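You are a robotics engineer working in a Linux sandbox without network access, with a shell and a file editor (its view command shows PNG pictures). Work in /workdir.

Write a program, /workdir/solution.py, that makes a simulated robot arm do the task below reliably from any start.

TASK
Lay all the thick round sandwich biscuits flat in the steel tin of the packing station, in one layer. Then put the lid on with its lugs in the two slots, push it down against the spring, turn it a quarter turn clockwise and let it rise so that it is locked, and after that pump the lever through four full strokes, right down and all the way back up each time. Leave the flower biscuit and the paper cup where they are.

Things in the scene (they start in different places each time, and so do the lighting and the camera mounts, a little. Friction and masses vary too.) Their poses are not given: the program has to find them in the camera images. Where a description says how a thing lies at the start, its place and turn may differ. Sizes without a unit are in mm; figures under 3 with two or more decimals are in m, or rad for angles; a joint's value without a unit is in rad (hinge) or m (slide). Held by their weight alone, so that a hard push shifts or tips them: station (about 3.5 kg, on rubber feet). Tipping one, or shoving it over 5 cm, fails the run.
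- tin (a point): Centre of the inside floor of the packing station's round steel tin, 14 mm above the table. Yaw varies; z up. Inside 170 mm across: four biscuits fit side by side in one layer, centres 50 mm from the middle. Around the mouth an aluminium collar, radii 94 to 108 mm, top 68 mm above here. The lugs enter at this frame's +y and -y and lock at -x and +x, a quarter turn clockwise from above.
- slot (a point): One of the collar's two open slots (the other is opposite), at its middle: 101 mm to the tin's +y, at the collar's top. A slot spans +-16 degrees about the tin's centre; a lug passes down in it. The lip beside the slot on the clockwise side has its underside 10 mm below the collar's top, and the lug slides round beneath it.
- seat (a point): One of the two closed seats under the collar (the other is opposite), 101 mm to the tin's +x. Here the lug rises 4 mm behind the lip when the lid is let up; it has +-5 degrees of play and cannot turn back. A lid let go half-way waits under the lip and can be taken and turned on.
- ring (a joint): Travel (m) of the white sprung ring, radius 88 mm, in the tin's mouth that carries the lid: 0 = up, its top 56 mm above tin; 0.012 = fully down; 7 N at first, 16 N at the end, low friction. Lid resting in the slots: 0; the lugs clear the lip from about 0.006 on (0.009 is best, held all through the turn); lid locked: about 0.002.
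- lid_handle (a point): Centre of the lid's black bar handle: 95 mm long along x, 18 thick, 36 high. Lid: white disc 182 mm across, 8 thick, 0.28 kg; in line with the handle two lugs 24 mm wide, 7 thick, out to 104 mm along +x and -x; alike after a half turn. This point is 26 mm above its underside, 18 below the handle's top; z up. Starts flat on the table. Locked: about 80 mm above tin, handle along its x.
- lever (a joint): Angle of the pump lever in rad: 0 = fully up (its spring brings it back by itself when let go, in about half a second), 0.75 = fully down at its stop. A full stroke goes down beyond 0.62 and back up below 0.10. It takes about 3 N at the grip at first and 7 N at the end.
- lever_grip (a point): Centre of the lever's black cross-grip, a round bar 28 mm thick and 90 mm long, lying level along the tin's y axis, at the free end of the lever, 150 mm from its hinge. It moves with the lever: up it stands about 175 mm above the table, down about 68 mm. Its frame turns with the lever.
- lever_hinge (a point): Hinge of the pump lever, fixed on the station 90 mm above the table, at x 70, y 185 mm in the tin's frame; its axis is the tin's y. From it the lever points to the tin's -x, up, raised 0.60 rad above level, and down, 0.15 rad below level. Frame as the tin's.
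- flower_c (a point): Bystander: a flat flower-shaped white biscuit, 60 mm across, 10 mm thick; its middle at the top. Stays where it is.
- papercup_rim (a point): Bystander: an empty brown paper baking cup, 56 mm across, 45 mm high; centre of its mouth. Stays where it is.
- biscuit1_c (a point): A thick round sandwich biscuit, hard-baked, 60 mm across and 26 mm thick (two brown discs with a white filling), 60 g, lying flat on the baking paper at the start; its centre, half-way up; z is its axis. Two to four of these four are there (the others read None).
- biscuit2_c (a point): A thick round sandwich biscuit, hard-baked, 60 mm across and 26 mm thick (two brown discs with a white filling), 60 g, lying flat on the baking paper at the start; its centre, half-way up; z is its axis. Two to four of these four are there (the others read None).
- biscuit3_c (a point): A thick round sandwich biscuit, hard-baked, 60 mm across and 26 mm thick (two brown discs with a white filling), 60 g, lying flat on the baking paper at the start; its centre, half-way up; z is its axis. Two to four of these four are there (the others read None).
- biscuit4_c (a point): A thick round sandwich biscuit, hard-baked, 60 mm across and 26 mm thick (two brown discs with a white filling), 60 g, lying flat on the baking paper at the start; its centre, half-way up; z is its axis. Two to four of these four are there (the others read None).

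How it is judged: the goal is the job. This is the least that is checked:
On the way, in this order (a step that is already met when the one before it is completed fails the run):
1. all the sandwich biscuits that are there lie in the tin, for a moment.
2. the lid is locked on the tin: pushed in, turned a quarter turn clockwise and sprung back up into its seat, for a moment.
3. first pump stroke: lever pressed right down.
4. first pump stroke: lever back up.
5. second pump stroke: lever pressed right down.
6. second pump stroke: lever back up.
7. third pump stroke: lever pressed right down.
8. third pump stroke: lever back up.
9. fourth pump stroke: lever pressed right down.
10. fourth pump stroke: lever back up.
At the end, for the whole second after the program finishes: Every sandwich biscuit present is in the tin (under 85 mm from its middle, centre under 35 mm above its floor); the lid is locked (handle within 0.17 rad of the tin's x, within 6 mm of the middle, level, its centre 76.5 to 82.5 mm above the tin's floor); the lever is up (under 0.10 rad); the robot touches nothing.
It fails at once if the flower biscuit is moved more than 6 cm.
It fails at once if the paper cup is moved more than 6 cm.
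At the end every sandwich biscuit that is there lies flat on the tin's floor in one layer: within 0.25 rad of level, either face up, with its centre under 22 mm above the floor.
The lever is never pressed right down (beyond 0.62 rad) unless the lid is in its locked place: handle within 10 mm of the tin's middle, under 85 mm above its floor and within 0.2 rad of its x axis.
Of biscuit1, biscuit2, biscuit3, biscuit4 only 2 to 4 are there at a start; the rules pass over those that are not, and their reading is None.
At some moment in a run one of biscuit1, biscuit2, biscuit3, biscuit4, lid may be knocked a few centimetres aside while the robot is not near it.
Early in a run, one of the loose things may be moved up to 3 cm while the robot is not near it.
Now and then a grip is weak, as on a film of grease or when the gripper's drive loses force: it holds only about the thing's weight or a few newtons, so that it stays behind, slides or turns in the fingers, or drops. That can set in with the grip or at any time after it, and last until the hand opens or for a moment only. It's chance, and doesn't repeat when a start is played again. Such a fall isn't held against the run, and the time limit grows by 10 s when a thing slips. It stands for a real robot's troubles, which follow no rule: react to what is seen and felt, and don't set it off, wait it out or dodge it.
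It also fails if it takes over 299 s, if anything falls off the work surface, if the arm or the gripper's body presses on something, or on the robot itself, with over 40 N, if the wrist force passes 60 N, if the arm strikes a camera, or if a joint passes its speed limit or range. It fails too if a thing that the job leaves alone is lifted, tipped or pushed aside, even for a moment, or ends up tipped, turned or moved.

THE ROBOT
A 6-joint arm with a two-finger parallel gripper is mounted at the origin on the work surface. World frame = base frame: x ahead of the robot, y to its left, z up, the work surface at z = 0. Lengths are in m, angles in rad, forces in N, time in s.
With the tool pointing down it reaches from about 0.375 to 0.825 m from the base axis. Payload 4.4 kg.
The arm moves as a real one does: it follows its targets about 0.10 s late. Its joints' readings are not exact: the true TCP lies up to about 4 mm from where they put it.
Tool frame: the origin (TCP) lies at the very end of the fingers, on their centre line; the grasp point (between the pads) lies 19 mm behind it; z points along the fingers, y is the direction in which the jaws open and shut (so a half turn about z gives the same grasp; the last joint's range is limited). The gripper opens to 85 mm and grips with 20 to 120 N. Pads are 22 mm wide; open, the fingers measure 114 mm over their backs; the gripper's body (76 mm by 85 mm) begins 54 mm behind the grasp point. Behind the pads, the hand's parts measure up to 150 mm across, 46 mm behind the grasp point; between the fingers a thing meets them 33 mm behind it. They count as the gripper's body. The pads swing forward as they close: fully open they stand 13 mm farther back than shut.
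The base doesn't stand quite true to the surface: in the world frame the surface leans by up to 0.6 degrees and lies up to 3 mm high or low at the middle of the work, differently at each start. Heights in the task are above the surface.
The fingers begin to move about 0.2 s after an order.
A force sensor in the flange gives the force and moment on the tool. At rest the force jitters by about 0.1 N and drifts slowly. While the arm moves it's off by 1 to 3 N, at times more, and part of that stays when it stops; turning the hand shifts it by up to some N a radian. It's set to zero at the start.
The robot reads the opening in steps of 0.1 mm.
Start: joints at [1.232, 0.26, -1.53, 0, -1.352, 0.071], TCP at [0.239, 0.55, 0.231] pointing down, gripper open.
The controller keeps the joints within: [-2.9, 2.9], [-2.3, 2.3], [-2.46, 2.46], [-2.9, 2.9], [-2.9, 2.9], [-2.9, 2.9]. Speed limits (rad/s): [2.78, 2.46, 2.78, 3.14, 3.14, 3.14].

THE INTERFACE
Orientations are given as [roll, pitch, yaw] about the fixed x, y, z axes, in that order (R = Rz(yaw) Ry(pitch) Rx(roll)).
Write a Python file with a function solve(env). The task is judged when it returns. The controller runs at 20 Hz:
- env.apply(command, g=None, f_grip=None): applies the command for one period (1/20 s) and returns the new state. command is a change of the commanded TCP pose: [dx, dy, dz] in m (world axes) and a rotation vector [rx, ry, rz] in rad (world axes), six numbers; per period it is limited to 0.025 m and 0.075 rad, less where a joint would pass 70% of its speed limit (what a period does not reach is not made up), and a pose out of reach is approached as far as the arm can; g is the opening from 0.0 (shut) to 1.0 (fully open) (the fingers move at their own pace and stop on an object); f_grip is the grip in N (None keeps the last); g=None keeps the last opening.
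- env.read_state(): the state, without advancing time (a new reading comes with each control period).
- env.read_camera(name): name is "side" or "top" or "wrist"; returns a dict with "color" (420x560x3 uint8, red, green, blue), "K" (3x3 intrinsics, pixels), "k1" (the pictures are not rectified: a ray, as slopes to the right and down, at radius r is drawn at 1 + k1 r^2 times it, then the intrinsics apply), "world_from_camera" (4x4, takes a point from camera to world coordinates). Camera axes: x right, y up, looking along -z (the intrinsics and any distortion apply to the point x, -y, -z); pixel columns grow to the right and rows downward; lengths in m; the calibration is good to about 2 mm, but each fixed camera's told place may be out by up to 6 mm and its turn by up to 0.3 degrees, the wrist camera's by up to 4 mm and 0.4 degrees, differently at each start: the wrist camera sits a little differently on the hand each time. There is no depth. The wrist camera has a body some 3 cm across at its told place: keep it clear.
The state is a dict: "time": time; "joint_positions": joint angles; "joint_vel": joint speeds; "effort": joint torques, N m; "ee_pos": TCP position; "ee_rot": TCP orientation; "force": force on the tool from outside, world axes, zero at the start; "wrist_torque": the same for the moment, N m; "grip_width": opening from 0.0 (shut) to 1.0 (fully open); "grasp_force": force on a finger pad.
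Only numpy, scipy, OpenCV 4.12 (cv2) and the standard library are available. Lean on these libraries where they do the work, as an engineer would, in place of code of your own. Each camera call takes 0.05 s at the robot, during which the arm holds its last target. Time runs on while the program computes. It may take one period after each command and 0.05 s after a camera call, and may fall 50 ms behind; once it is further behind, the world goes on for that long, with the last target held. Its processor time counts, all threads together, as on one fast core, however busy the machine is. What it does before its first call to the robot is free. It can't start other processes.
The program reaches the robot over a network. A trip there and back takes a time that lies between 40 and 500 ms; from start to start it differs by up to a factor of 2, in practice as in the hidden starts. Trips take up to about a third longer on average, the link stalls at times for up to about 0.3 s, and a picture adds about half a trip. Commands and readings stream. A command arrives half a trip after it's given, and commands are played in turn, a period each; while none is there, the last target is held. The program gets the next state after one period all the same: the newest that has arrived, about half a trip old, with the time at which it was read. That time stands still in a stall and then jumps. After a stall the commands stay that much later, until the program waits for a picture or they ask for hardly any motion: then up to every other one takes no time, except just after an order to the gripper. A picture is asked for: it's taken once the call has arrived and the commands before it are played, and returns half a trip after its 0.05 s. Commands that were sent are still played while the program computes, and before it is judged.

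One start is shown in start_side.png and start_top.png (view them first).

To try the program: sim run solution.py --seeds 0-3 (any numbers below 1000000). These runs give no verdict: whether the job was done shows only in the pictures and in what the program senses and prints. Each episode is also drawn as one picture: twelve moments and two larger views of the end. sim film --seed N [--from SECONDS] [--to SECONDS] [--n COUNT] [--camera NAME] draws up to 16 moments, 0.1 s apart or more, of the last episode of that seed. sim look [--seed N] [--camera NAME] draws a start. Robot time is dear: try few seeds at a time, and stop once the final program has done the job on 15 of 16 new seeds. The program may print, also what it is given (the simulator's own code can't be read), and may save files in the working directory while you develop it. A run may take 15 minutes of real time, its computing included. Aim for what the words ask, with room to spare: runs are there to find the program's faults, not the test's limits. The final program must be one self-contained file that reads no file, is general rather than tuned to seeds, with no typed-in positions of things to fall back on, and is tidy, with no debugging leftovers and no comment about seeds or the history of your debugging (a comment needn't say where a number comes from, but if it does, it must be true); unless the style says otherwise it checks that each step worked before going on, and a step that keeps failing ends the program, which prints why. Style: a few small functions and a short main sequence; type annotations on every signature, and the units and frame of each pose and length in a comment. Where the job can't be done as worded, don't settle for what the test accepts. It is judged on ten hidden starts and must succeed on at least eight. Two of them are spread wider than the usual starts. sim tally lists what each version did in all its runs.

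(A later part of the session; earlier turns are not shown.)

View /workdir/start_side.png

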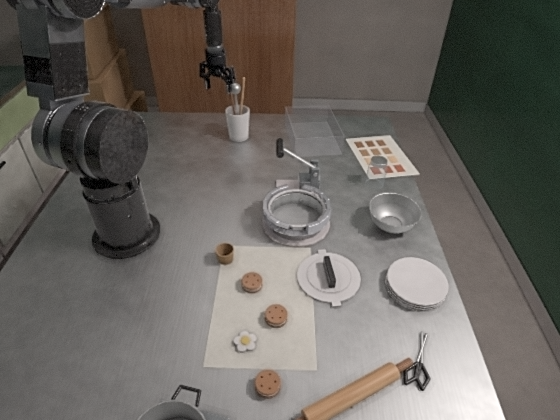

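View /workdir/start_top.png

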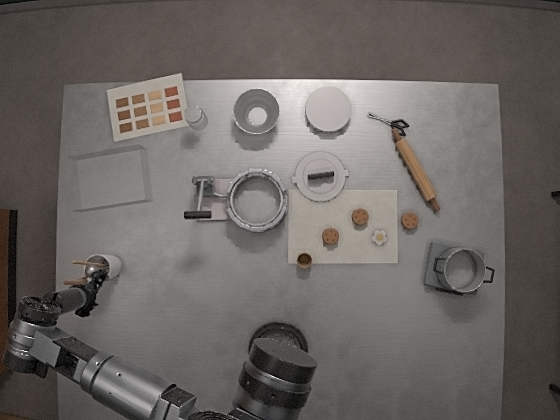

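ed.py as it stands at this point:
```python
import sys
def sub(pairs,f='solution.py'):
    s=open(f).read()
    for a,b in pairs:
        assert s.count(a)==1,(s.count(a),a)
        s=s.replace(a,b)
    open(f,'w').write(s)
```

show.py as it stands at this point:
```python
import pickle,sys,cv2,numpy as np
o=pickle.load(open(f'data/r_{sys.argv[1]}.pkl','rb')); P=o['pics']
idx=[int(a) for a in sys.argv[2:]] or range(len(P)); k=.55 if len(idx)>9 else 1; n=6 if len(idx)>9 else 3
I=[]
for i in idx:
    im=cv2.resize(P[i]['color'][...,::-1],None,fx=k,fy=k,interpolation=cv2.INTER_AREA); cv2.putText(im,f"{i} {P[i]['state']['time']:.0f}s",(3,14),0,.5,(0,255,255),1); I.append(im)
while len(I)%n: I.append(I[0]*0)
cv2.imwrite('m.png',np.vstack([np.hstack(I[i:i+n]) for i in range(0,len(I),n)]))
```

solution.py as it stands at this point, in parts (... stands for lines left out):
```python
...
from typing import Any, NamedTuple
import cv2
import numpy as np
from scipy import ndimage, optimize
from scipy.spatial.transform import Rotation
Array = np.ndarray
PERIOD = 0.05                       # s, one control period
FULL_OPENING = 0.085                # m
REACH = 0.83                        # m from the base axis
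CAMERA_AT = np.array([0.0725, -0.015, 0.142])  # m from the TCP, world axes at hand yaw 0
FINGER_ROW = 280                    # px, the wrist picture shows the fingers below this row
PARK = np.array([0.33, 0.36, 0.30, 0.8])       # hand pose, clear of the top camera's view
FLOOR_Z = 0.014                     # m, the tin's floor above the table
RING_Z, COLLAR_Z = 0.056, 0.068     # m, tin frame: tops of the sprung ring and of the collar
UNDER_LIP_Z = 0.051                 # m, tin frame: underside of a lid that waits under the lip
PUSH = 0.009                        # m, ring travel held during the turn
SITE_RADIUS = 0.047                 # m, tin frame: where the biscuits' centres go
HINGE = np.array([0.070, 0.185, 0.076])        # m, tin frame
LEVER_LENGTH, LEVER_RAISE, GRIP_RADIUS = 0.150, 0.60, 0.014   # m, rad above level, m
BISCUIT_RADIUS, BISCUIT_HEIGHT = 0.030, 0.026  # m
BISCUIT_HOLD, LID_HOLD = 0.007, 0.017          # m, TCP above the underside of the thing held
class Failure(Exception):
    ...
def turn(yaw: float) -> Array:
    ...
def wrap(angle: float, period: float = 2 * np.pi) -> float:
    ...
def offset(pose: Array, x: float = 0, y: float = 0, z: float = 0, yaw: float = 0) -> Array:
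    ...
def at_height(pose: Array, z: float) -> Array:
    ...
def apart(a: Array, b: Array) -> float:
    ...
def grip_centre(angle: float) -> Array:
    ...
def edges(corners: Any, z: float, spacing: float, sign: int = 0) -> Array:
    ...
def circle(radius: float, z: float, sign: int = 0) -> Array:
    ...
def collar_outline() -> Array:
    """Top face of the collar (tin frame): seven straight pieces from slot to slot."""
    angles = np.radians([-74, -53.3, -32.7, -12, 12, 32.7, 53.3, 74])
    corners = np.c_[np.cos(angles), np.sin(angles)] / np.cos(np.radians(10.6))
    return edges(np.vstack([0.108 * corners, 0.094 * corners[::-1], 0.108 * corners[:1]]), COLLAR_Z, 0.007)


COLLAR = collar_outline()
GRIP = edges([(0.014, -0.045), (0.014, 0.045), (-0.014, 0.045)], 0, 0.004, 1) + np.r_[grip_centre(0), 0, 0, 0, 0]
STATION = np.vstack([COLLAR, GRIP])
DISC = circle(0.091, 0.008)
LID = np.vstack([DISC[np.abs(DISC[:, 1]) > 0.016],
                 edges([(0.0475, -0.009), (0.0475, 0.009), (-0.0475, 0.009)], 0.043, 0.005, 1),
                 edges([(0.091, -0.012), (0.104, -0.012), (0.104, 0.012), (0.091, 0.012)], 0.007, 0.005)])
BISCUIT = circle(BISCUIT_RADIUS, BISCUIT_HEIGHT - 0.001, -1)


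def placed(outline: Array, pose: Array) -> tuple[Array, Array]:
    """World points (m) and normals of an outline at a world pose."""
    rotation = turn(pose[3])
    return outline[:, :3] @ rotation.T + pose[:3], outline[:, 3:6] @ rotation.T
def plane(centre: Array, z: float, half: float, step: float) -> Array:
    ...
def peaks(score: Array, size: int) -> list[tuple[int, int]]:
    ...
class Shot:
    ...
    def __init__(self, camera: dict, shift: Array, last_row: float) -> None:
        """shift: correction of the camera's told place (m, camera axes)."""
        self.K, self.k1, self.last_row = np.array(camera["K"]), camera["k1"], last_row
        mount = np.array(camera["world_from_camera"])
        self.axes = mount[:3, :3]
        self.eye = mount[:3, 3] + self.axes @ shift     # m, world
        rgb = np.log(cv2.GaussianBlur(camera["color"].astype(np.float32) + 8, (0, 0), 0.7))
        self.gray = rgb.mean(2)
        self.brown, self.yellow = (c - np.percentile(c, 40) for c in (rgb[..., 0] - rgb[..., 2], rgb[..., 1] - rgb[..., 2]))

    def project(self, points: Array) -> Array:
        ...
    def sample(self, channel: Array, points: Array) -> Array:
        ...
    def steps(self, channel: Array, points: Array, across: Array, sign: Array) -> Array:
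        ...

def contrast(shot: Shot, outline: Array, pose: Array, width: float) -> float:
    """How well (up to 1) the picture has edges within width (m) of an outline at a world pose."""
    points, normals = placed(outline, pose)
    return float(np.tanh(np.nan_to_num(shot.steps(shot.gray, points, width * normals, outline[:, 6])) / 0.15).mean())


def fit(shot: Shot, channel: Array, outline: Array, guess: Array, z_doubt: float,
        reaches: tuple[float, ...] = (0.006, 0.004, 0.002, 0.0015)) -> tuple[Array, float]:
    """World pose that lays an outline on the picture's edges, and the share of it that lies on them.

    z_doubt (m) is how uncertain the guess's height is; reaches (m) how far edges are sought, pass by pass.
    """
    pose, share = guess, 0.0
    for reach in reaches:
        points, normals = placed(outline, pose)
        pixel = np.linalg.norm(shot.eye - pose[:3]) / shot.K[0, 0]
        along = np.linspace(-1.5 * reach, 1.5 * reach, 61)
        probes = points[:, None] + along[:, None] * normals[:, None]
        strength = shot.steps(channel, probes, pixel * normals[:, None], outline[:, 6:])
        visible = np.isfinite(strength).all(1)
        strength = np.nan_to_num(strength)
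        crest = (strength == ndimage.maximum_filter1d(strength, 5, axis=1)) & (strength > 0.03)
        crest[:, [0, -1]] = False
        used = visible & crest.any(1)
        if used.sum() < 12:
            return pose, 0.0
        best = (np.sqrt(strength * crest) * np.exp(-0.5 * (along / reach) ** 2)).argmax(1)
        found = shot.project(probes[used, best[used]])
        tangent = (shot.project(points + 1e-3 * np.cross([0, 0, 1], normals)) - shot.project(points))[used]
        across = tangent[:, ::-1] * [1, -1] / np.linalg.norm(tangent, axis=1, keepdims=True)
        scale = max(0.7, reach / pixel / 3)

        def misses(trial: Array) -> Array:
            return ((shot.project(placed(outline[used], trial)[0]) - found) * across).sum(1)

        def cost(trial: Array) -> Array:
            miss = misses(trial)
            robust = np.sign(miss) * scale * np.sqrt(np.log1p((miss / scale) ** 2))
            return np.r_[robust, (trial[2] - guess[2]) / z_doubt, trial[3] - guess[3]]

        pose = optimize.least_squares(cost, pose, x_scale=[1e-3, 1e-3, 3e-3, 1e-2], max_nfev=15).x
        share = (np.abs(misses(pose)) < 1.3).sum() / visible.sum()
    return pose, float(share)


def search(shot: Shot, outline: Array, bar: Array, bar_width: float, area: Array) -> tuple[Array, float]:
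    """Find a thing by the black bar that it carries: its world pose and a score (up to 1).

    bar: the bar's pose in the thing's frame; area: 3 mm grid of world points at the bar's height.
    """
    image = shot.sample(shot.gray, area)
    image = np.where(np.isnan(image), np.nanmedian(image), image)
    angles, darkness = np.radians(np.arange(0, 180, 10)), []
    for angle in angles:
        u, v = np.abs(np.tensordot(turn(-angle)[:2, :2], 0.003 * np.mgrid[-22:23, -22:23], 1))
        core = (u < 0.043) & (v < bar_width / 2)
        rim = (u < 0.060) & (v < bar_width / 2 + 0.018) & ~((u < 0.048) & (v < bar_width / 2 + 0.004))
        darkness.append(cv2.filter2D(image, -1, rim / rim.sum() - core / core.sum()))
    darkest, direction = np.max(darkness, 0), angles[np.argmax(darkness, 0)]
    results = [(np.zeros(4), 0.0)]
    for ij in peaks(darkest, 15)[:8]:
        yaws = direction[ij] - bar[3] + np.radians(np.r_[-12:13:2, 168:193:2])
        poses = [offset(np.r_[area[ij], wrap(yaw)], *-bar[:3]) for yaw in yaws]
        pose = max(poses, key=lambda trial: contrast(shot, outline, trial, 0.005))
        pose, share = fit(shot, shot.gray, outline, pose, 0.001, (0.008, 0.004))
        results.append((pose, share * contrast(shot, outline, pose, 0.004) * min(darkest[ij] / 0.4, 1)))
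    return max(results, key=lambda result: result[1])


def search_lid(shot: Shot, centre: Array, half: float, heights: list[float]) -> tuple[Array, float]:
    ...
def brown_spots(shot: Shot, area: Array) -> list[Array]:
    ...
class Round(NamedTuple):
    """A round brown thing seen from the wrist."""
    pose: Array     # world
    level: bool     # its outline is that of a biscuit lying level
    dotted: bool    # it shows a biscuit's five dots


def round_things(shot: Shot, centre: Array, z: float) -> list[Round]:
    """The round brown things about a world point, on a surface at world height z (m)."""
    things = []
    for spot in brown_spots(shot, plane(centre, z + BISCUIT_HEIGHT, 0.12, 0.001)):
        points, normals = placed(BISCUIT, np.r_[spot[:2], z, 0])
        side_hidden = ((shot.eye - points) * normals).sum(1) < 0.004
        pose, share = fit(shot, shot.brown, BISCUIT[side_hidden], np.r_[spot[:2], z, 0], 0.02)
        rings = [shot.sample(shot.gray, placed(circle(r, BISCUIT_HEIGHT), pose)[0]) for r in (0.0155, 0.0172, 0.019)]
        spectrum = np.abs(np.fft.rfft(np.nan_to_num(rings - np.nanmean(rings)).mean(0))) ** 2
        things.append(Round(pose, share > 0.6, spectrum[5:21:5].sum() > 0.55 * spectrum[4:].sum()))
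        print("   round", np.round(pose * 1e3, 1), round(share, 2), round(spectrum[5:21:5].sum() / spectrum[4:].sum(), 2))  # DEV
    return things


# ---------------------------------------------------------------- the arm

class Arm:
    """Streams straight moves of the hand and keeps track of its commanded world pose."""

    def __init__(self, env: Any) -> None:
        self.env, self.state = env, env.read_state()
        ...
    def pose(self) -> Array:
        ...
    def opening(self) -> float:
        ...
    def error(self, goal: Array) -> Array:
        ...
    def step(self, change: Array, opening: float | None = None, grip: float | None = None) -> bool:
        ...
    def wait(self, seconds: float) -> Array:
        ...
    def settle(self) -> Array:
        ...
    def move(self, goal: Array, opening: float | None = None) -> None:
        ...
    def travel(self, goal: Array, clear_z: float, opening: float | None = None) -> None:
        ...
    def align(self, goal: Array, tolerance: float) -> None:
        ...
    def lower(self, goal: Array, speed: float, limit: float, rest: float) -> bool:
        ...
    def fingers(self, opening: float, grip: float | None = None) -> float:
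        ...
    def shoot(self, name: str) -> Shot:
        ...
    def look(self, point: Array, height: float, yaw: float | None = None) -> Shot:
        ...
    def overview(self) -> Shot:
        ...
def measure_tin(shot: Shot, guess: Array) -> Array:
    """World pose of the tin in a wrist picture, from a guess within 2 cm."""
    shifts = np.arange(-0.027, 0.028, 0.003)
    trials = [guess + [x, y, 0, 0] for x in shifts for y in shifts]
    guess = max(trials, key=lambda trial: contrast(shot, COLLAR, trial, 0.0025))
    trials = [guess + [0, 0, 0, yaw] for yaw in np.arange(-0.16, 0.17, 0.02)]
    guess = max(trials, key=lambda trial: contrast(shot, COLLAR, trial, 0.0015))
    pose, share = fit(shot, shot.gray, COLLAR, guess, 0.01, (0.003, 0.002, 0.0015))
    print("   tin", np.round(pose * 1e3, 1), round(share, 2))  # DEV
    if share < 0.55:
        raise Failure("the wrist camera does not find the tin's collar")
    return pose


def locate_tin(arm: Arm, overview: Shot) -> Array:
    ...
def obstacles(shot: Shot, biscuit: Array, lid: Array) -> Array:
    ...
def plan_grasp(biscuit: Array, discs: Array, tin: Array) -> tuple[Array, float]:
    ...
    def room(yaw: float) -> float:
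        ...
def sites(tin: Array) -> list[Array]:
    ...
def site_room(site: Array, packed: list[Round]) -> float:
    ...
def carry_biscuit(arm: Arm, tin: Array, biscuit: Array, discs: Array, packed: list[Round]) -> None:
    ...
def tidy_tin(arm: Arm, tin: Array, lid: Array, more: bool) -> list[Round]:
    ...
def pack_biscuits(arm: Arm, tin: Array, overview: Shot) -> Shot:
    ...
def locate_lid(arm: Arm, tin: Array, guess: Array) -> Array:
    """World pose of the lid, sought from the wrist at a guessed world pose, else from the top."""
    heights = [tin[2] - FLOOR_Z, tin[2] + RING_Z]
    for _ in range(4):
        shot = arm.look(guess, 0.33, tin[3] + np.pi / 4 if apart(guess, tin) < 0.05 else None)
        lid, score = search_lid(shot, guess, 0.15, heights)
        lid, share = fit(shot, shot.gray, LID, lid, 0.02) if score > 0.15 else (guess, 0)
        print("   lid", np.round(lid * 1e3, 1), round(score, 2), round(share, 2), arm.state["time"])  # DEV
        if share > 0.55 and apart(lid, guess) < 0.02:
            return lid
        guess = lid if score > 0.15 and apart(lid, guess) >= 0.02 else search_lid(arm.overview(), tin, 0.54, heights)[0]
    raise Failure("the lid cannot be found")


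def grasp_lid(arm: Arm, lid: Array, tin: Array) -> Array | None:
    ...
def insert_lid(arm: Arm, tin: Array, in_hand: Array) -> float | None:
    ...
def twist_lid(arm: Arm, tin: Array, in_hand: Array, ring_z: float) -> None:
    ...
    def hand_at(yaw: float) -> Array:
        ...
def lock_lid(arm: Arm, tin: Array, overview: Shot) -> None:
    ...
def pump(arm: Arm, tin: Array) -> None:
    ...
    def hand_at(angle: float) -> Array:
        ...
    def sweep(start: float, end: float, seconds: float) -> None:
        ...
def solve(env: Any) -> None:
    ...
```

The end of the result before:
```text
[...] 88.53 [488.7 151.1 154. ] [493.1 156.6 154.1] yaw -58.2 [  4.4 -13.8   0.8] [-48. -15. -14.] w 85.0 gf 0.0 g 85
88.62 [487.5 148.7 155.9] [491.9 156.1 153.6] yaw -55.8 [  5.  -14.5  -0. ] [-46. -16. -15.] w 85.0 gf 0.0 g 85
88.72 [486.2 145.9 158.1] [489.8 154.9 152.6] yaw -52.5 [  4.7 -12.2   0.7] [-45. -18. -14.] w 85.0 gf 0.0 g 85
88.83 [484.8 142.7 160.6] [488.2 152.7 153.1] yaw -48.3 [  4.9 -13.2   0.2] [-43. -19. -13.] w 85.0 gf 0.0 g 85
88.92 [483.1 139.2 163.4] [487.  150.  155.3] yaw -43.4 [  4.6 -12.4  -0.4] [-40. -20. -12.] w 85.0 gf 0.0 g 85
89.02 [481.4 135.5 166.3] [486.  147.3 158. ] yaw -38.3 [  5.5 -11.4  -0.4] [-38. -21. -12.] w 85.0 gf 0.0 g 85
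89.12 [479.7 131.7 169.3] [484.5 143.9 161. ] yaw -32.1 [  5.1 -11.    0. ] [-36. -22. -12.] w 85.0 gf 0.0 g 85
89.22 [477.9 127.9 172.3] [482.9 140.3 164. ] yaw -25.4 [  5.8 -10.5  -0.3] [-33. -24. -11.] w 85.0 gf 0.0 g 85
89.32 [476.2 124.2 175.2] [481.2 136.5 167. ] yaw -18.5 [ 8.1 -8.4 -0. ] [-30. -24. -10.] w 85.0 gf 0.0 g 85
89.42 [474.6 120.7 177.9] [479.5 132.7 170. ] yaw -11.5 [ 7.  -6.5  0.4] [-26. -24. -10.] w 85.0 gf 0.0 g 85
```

```bash
cd /workdir; python3 - <<'E'
from ed import sub
sub([('''        rgb = np.log(cv2.GaussianBlur(camera["color"].astype(np.float32) + 8, (0, 0), 0.7))
        self.gray = rgb.mean(2)
        self.brown, self.yellow = (c - np.percentile(c, 40) for c in (rgb[..., 0] - rgb[..., 2], rgb[..., 1] - rgb[..., 2]))
''','''        rgb = cv2.GaussianBlur(camera["color"].astype(np.float32) + 8, (0, 0), 0.7)
        rgb[..., :2] /= np.percentile(rgb[..., :2] / rgb[..., 2:], 40, axis=(0, 1))     # white balance
        self.gray = np.log(rgb).mean(2)
        self.brown, self.yellow = np.log(rgb[..., 0] / rgb[..., 2]), np.log(rgb[..., 1] / rgb[..., 2])
        self.tint = (rgb[..., 0] - rgb[..., 2]) / rgb.mean()    # linear, so shadows do not shift its edges
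'''),('fit(shot, shot.brown, BISCUIT','fit(shot, shot.tint, BISCUIT')])
E
cat > t5.py <<'E'
from solution import *; import pickle,sys
np.set_printoptions(suppress=True)
P=pickle.load(open('data/r_427668.pkl','rb'))['pics']
for i in [3,5,7,10,12,14,16,4,6,8,9,11,15,17]:
    sh=Shot(P[i],np.zeros(3),280); print(i); c=sh.eye-turn(P[i]['state']['ee_rot'][2])@[.027,0,0]; round_things(sh,c,.0145 if c[1]>.05 else .0005)
import glob
for f in sorted(glob.glob('data/e_*')):
  o=pickle.load(open(f,'rb'))
  for key in ['b0','b1','b2']:
    sh=Shot(o[key],np.zeros(3),280); print(key); round_things(sh,sh.eye-turn(-.5)@[.04,0,0],0)
E
python3 t5.py;  python3 show.py 427668 7 11 17 23 24 25
```

View /workdir/m.png

```text
3
   round [459.5 -84.8   0.2 -39.5] 1.0 0.89
5
   round [ 458.6 -240.2   -0.3  111.4] 1.0 0.86
   round [ 554.8 -236.7    0.3   34.7] 1.0 0.84
   round [ 547.9 -328.7    1.7  245.4] 0.0 0.49
7
   round [ 551.  -233.6   -0.   -50.3] 0.98 0.84
   round [ 547.5 -330.    -2.6  -81.2] 1.0 0.82
   round [ 458.7 -239.2   -0.4 -142.7] 1.0 0.84
10
   round [ 457.3 -239.7   -0.6 -117.1] 1.0 0.9
   round [ 547.  -330.     0.3  -33.9] 1.0 0.85
   round [ 551.  -233.1   -5.5  -60.2] 1.0 0.59
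12
   round [ 387.  -334.6   -0.3   68.3] 1.0 0.28
14
   round [ 458.8 -240.3    0.3   17.6] 0.98 0.84
   round [ 551.9 -234.3    0.3   36.6] 1.0 0.83
16
   round [ 458.6 -239.4   -0.3  140.8] 1.0 0.84
4
   round [553.1 136.3  14.3  30.7] 1.0 0.9
6
   round [548.4 136.9  14.2 -37.4] 1.0 0.91
8
   round [487.  145.5  14.  -71.5] 1.0 0.91
9
   round [550.6 136.1  13.9  75.4] 1.0 0.86
11
   round [550.5 136.   13.8  86.4] 1.0 0.86
   round [486.8 154.3  14.2 -49.5] 1.0 0.92
15
   round [550.4 136.   13.8  90.3] 1.0 0.86
   round [535.3  72.8  14.  -69.6] 1.0 0.89
   round [486.8 154.3  14.3 -26.2] 1.0 0.9
17
   round [469.7  89.1  14.   61.7] 1.0 0.87
   round [550.5 136.   14.  -72.6] 1.0 0.87
   round [535.1  72.9  13.9  72.1] 1.0 0.88
   round [486.8 154.1  14.1  66.9] 1.0 0.91
b0
   round [ 420.9 -140.9   -0.4  -69.3] 1.0 0.91
b1
   round [ 344.  -369.    -0.3    2.1] 1.0 0.25
   round [ 420.  -140.2   -1.8   24.8] 1.0 0.84
   round [ 505.8 -177.7   -0.9  120.1] 1.0 0.86
   round [ 467.6 -270.7   -0.4  -59. ] 1.0 0.93
b2
   round [ 468.4 -271.1   -0.5   34.4] 1.0 0.9
   round [ 421.1 -141.5   -0.2  -32.5] 1.0 0.89
   round [ 506.7 -178.1   -0.7 -132.6] 1.0 0.89
b0
   round [ 513.3 -429.2   -1.   153. ] 1.0 0.92
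   round [ 424.4 -339.3    0.     0. ] 0.0 0.04
b1
   round [592.4  -2.3  -1.   85.6] 1.0 0.8
b2
```

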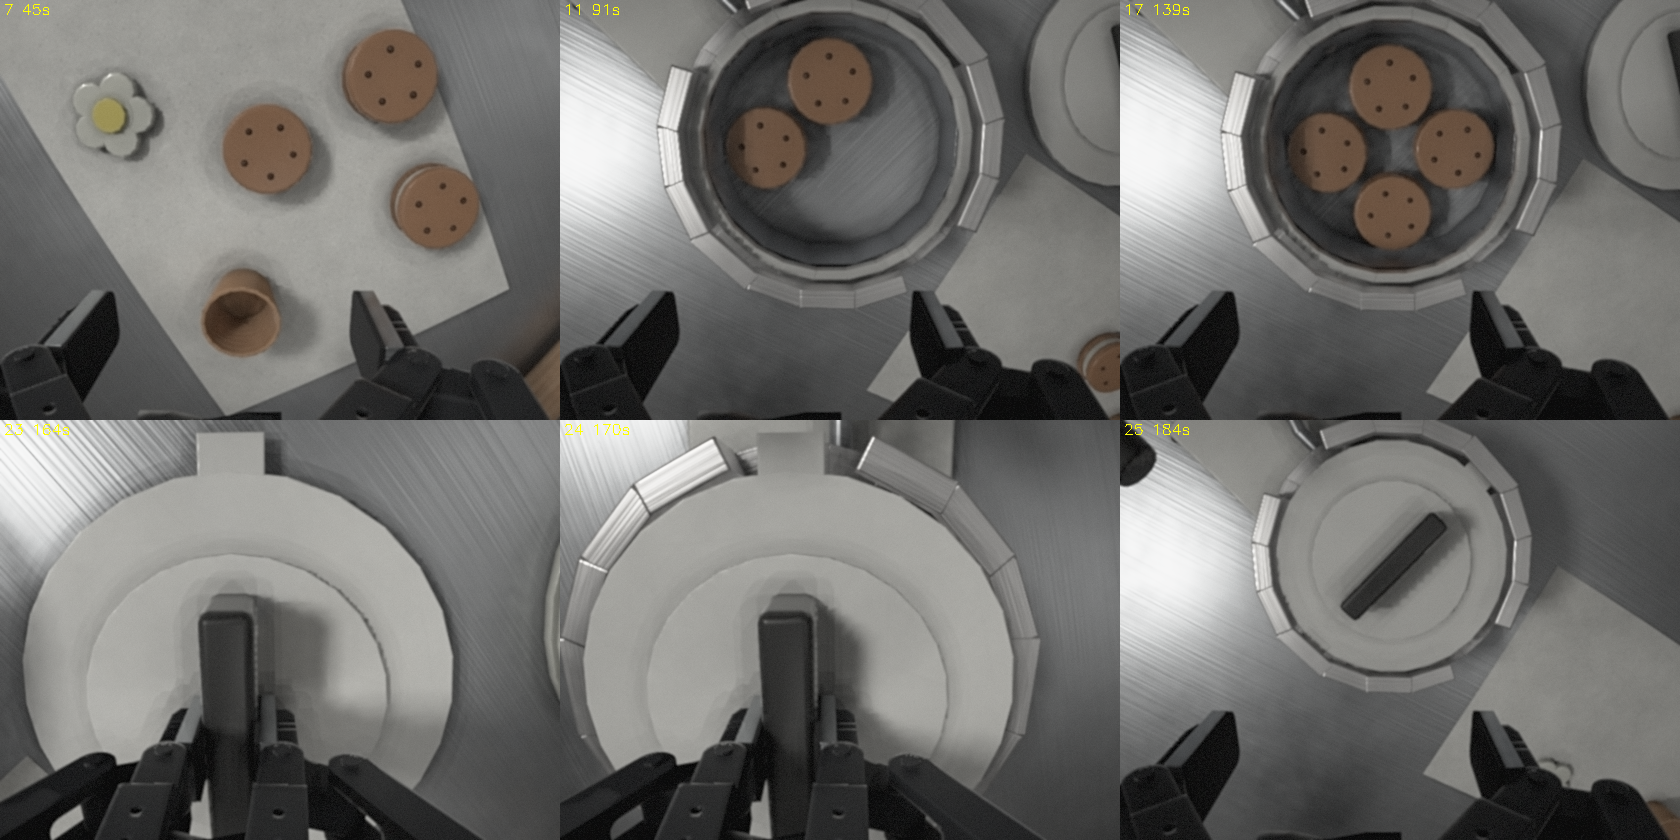

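```bash
cd /workdir; cat > t6.py <<'E'
from solution import *; import pickle,sys
np.set_printoptions(suppress=True,precision=1)
P=pickle.load(open('data/r_427668.pkl','rb'))['pics']
for i,xy in [(10,(.551,.0-.233)),(7,(.5475,-.33)),(3,(.4595,-.085)),(17,(.5505,.136))]:
  sh=Shot(P[i],np.zeros(3),280)
  for z in (-.012,0,.012,.026):
    print(i,z,[ (lambda r:(r[0]*1e3,r[1]))(fit(sh,sh.tint,BISCUIT,np.r_[xy,z,0],.02,re)) for re in [(.006,),(0.006, 0.004, 0.002, 0.0015)]])
sh=Shot(P[10],np.zeros(3),280)
cv2.imwrite('m.png',cv2.resize(np.hstack([P[10]['color'][60:240,180:360,::-1],cv2.cvtColor(np.clip(sh.tint*400+50,0,255).astype('u1')[60:240,180:360],8)]),None,fx=4,fy=4,interpolation=0))
E
python3 t6.py
```

View /workdir/m.png

```text
10 -0.012 [(array([ 551. , -232.6,   -7.8,   -0.1]), 1.0), (array([ 550.9, -232.6,   -7.6,   -0.8]), 1.0)]
10 0 [(array([ 551.3, -234.1,   -1.7, -205.4]), 0.975), (array([ 551.3, -234.5,   -0.1,   28.4]), 1.0)]
10 0.012 [(array([ 552. , -237.3,   10.4,  381.6]), 1.0), (array([ 551.8, -236.5,    7.6,   23.8]), 0.8571428571428571)]
10 0.026 [(array([ 551.4, -232.7,  -10.1, -230.1]), 0.8611111111111112), (array([ 552.5, -241.2,   25.4,  272.3]), 0.0)]
7 -0.012 [(array([ 542.8, -322.5,    7.4,   54.7]), 0.2916666666666667), (array([ 540.5, -318.9,   15.3,   46.4]), 0.4444444444444444)]
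7 0 [(array([ 547.2, -329.4,   -2.7, -213.2]), 0.9166666666666666), (array([ 546.7, -328.5,   -0.5,   50. ]), 0.9444444444444444)]
7 0.012 [(array([ 542. , -320.9,   15.5, -498.7]), 0.6527777777777778), (array([ 543.4, -323.2,   11.3, -111.7]), 0.4583333333333333)]
7 0.026 [(array([ 538.1, -314.4,   23.3,  809.6]), 0.2916666666666667), (array([ 537.6, -314.4,   25.4,  -45.6]), 0.4722222222222222)]
3 -0.012 [(array([459.2, -85.6,  -7.1,  30.9]), 1.0), (array([459.2, -85.6,  -7.2,  14.2]), 1.0)]
3 0 [(array([ 459.5,  -85. ,   -1.4, -211.5]), 1.0), (array([459.5, -84.9,  -0.4,  57.3]), 1.0)]
3 0.012 [(array([ 460. ,  -83.5,   11.1, -374. ]), 1.0), (array([ 460. ,  -83.5,   11.1, -210.1]), 1.0)]
3 0.026 [(array([ 460.7,  -81.9,   25.5, -505.6]), 1.0), (array([ 460.3,  -83.1,   15.6, -291.2]), 0.2777777777777778)]
17 -0.012 [(array([550.7, 136.1,   9.1,   1.7]), 1.0), (array([550.7, 136.1,   9.1,   1.4]), 1.0)]
17 0 [(array([550.7, 136.1,   9.4,  -0.4]), 1.0), (array([550.6, 136.1,   9.2,  -0.3]), 1.0)]
17 0.012 [(array([550.6, 136.1,  10.6, -96. ]), 1.0), (array([550.6, 136.1,  11.6, -39.2]), 1.0)]
17 0.026 [(array([ 550.4,  136. ,   14.9, -198.3]), 1.0), (array([550.1, 135.9,  25.9, -32.8]), 1.0)]
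```

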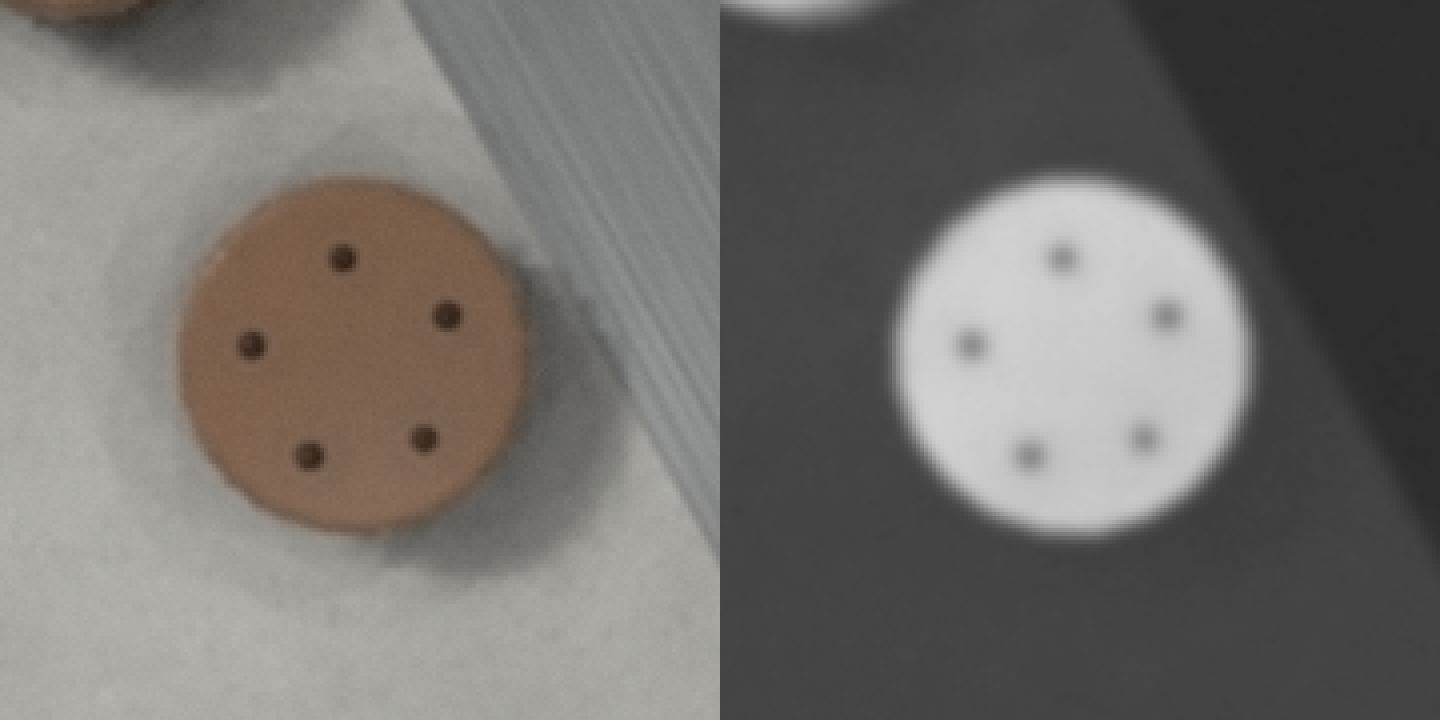

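```bash
cd /workdir; python3 - <<'E'
from ed import sub
sub([('''guess: Array, z_doubt: float,
        reaches''','''guess: Array, doubt: tuple[float, float],
        reaches'''),
('''z_doubt (m) is how uncertain the guess's height is; reaches (m) how far edges are sought, pass by pass.''','''doubt: how uncertain the guess's height (m) and yaw (rad) are; reaches: how far (m) edges are sought, pass by pass.'''),
('(trial[2] - guess[2]) / z_doubt, trial[3] - guess[3]]','(trial - guess)[2:] / doubt]'),
('pose, 0.001, (0.008','pose, (0.001, 1), (0.008'),('np.r_[spot[:2], z, 0], 0.02)','np.r_[spot[:2], z, 0], (0.03, 1e-4))'),
('guess, 0.01, (0.003','guess, (0.01, 1), (0.003'),('LID, lid, 0.02)','LID, lid, (0.02, 1))'),
('BISCUIT = circle(BISCUIT_RADIUS, BISCUIT_HEIGHT - 0.001, -1)','BISCUIT = circle(0.0295, BISCUIT_HEIGHT - 0.001, -1)')])
E
python3 t5.py
```

```text
3
   round [459.4 -85.1  -2.7   0. ] 1.0 0.9
5
   round [ 456.9 -240.8   -4.2    0. ] 1.0 0.86
   round [ 554.6 -237.2   -4.3   -0. ] 1.0 0.84
   round [ 544.3 -346.1  -37.2    0. ] 0.0 0.38
7
   round [ 552.6 -234.1   -5.3    0. ] 1.0 0.87
   round [ 548.9 -332.3   -7.8    0. ] 1.0 0.83
   round [ 458.5 -239.6   -4.1    0. ] 1.0 0.84
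10
   round [ 455.8 -238.8   -4.4    0. ] 1.0 0.9
   round [ 546.6 -330.7   -6.4   -0. ] 1.0 0.86
   round [ 550.6 -232.9   -6.2    0. ] 1.0 0.59
12
   round [ 387.2 -334.5    2.2    0. ] 1.0 0.26
14
   round [ 456.6 -241.1   -4.7    0. ] 1.0 0.86
   round [ 551.6 -234.8   -4.4    0. ] 1.0 0.84
16
   round [ 458.4 -239.8   -3.8    0. ] 1.0 0.85
4
   round [553.1 136.3  13.6   0. ] 1.0 0.91
6
   round [548.4 136.9  13.4  -0. ] 1.0 0.91
8
   round [487.1 145.5  14.1  -0. ] 1.0 0.9
9
   round [550.7 136.1  13.5  -0. ] 1.0 0.86
11
   round [550.5 136.   14.2  -0. ] 1.0 0.86
   round [486.4 154.5  11.9  -0. ] 1.0 0.91
15
   round [550.4 136.   14.4  -0. ] 1.0 0.85
   round [535.2  72.3  11.9   0. ] 1.0 0.91
   round [486.5 154.5  12.4   0. ] 1.0 0.9
17
   round [469.9  89.2  14.7  -0. ] 1.0 0.87
   round [550.5 136.   14.2  -0. ] 1.0 0.86
   round [535.1  72.7  13.4   0. ] 1.0 0.89
   round [486.6 154.2  12.9  -0. ] 1.0 0.92
b0
   round [ 421.4 -141.    -6.5    0. ] 1.0 0.91
b1
   round [ 345.7 -367.3    3.9    0. ] 1.0 0.23
   round [ 419.4 -137.8   -6.2   -0. ] 1.0 0.88
   round [ 506.9 -176.1   -5.2    0. ] 1.0 0.87
   round [ 467.9 -270.7   -4.9   -0. ] 1.0 0.93
b2
   round [ 467.9 -273.5   -6.2    0. ] 1.0 0.91
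   round [ 419.4 -140.7   -6.4   -0. ] 1.0 0.9
   round [ 507.2 -178.2   -6.2    0. ] 1.0 0.9
b0
   round [ 513.5 -429.3   -3.8   -0. ] 1.0 0.91
   round [ 424.4 -339.3    0.     0. ] 0.0 0.04
b1
   round [592.4  -2.4  -0.8   0. ] 1.0 0.79
b2
```

```bash
cd /workdir; cat > new.py <<'E'
def has_dots(shot: Shot, pose: Array) -> bool:
    """Whether the top of a round thing at a world pose shows a biscuit's ring of five dark dots."""
    top = plane(pose, pose[2] + BISCUIT_HEIGHT, 0.026, 0.001)
    gray = np.nan_to_num(shot.sample(shot.gray, top), nan=9)
    depth = ndimage.black_tophat(gray, 9) * (np.linalg.norm(top[..., :2] - pose[:2], axis=2) < 0.023)
    labels, count = ndimage.label(depth > 0.22)
    dots = [top[labels == label] for label in range(1, count + 1)]
    print("   dots", [(len(dot), round(apart(dot.mean(0), pose) * 1e3)) for dot in dots], round(depth.max(), 2))  # DEV
    return 4 <= sum(4 < len(dot) < 40 and 0.014 < apart(dot.mean(0), pose) < 0.021 for dot in dots) <= 5


def round_things(shot: Shot, centre: Array, z: float) -> list[Round]:
    """The round brown things about a world point, on a surface at world height z (m)."""
    things = []
    for spot in brown_spots(shot, plane(centre, z + BISCUIT_HEIGHT, 0.12, 0.001)):
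        guess = np.r_[spot[:2], z, 0]
        points, normals = placed(BISCUIT, guess)
        side_hidden = ((shot.eye - points) * normals).sum(1) < 0.004
        pose, share = fit(shot, shot.tint, BISCUIT[side_hidden], guess, (0.03, 1e-4))
        pose = pose if share > 0.3 else guess
        things.append(Round(pose, share > 0.6, has_dots(shot, pose)))
        print("   round", np.round(pose[:3] * 1e3, 1), round(share, 2), things[-1].dotted)  # DEV
    return things


E
python3 - <<'E'
s=open('solution.py').read()
a=s.index('def round_things'); b=s.index('# ---------------------------------------------------------------- the arm')
s=s[:a]+open('new.py').read()+s[b:]
s=s.replace('circle(0.0295,','circle(0.0293,')
open('solution.py','w').write(s)
E
python3 t5.py | paste - - | cut -c1-220 | head -60
```

```text
3	   dots [(18, 17), (18, 17), (19, 17), (19, 18), (16, 17)] 0.81
   round [459.5 -84.9  -1. ] 1.0 True	5
   dots [(16, 18), (19, 18), (16, 17), (16, 17), (21, 17)] 0.79	   round [ 457.7 -240.5   -2.3] 1.0 True
   dots [(18, 17), (18, 17), (18, 17), (20, 17), (18, 17)] 0.74	   round [ 554.7 -237.    -2.4] 1.0 True
   dots [(16, 17), (1, 23), (1, 23), (74, 18), (16, 4), (21, 21), (4, 20), (9, 21)] 0.69	   round [ 551.6 -315.2    0.5] 0.0 False
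7	   dots [(18, 16), (21, 17), (21, 17), (21, 17), (16, 18)] 0.71
   round [ 552.1 -233.9   -3.4] 1.0 True	   dots [(21, 17), (19, 17), (16, 18), (16, 17), (17, 18)] 0.64
   round [ 548.4 -331.5   -5.9] 1.0 True	   dots [(21, 17), (20, 18), (18, 16), (16, 17), (18, 17)] 0.79
   round [ 458.6 -239.4   -2.3] 1.0 True	10
   dots [(15, 17), (19, 17), (17, 17), (18, 17), (20, 17)] 0.94	   round [ 456.5 -239.2   -2.7] 1.0 True
   dots [(20, 17), (19, 17), (17, 18), (19, 17), (20, 17)] 0.76	   round [ 546.7 -330.5   -4.6] 1.0 True
   dots [(17, 17), (18, 17), (21, 17), (2, 17)] 0.88	   round [ 550.5 -233.1   -5.4] 1.0 False
12	   dots [(7, 13), (1, 14), (39, 11), (1, 12), (138, 15), (2, 16), (4, 17)] 0.45
   round [ 387.3 -334.3    3.9] 1.0 False	14
   dots [(17, 17), (19, 18), (18, 17), (16, 18), (20, 17)] 0.77	   round [ 457.3 -240.9   -2.9] 1.0 True
   dots [(18, 17), (18, 17), (21, 17), (19, 18), (17, 17)] 0.76	   round [ 551.8 -234.7   -2.6] 1.0 True
16	   dots [(19, 17), (17, 18), (19, 17), (16, 17), (18, 17)] 0.77
   round [ 458.5 -239.6   -2. ] 1.0 True	4
   dots [(16, 17), (16, 17), (16, 17), (18, 18), (17, 17)] 0.72	   round [553.  136.2  15.6] 1.0 True
6	   dots [(15, 17), (16, 17), (16, 17), (16, 17), (16, 17)] 0.75
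   round [548.4 136.8  15.4] 1.0 True	8
   dots [(16, 17), (17, 17), (17, 17), (19, 17), (16, 17)] 0.76	   round [487.4 145.3  16.1] 1.0 True
9	   dots [(20, 17), (15, 17), (17, 17), (17, 17), (17, 17)] 0.73
   round [550.6 136.1  15.4] 1.0 True	11
   dots [(18, 17), (16, 17), (17, 17), (16, 17), (18, 17)] 0.73	   round [550.4 136.   16.1] 1.0 True
   dots [(15, 17), (18, 18), (19, 17), (19, 17), (18, 17)] 0.79	   round [486.7 154.3  13.9] 1.0 True
15	   dots [(16, 16), (16, 17), (16, 17), (16, 17), (17, 17)] 0.77
   round [550.3 136.   16.4] 1.0 True	   dots [(18, 17), (18, 17), (17, 17), (16, 17), (19, 17)] 0.7
   round [535.3  72.7  13.9] 1.0 True	   dots [(16, 17), (18, 18), (21, 17), (18, 17), (19, 17)] 0.81
   round [486.8 154.3  14.3] 1.0 True	17
   dots [(14, 17), (16, 16), (16, 18), (19, 17), (16, 17)] 0.74	   round [470.4  89.5  16.6] 1.0 True
   dots [(18, 17), (17, 17), (18, 17), (16, 17), (17, 17)] 0.73	   round [550.4 136.   16.2] 1.0 True
   dots [(21, 17), (16, 17), (17, 18), (17, 16), (18, 17)] 0.72	   round [535.1  73.1  15.4] 1.0 True
   dots [(15, 17), (17, 18), (18, 17), (19, 17), (17, 17)] 0.78	   round [487.  154.1  14.9] 1.0 True
b0	   dots [(20, 17), (18, 17), (20, 17), (19, 17), (17, 17)] 0.88
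   round [ 421.3 -141.    -4.8] 1.0 True	b1
   dots [(13, 8), (1, 11), (2, 19), (5, 21)] 0.29	   round [ 346.5 -366.5    5.8] 1.0 False
   dots [(21, 18), (18, 17), (19, 18), (19, 17), (18, 17)] 0.69	   round [ 419.6 -138.6   -4.5] 1.0 True
   dots [(18, 17), (17, 17), (18, 18), (19, 17), (17, 17)] 0.79	   round [ 506.5 -176.7   -3.6] 1.0 True
   dots [(18, 17), (19, 17), (18, 17), (21, 17), (20, 17)] 0.82	   round [ 467.7 -270.7   -3.1] 1.0 True
b2	   dots [(21, 17), (19, 18), (16, 17), (19, 17), (21, 17)] 0.82
   round [ 468.  -272.7   -4.3] 1.0 True	   dots [(19, 18), (16, 17), (18, 17), (18, 17), (18, 17)] 0.68
   round [ 419.8 -140.9   -4.7] 1.0 True	   dots [(20, 17), (18, 17), (18, 17), (20, 17), (19, 17)] 0.81
   round [ 507.  -178.2   -4.5] 1.0 True	b0
   dots [(20, 17), (16, 17), (18, 17), (18, 17), (16, 18)] 0.75	   round [ 513.4 -429.3   -2.1] 1.0 True
   dots [(35, 20), (62, 18), (13, 16), (4, 17), (5, 18), (69, 18), (1, 13), (1, 16), (3, 16), (4, 16), (1, 15), (23, 15), (14, 21)] 1.11	   round [ 424.4 -339.3    0. ] 0.0 True
b1	   dots [(14, 16), (17, 17), (17, 17), (15, 18), (19, 17)] 0.57
   round [592.2  -2.7   0.8] 1.0 True	b2
```

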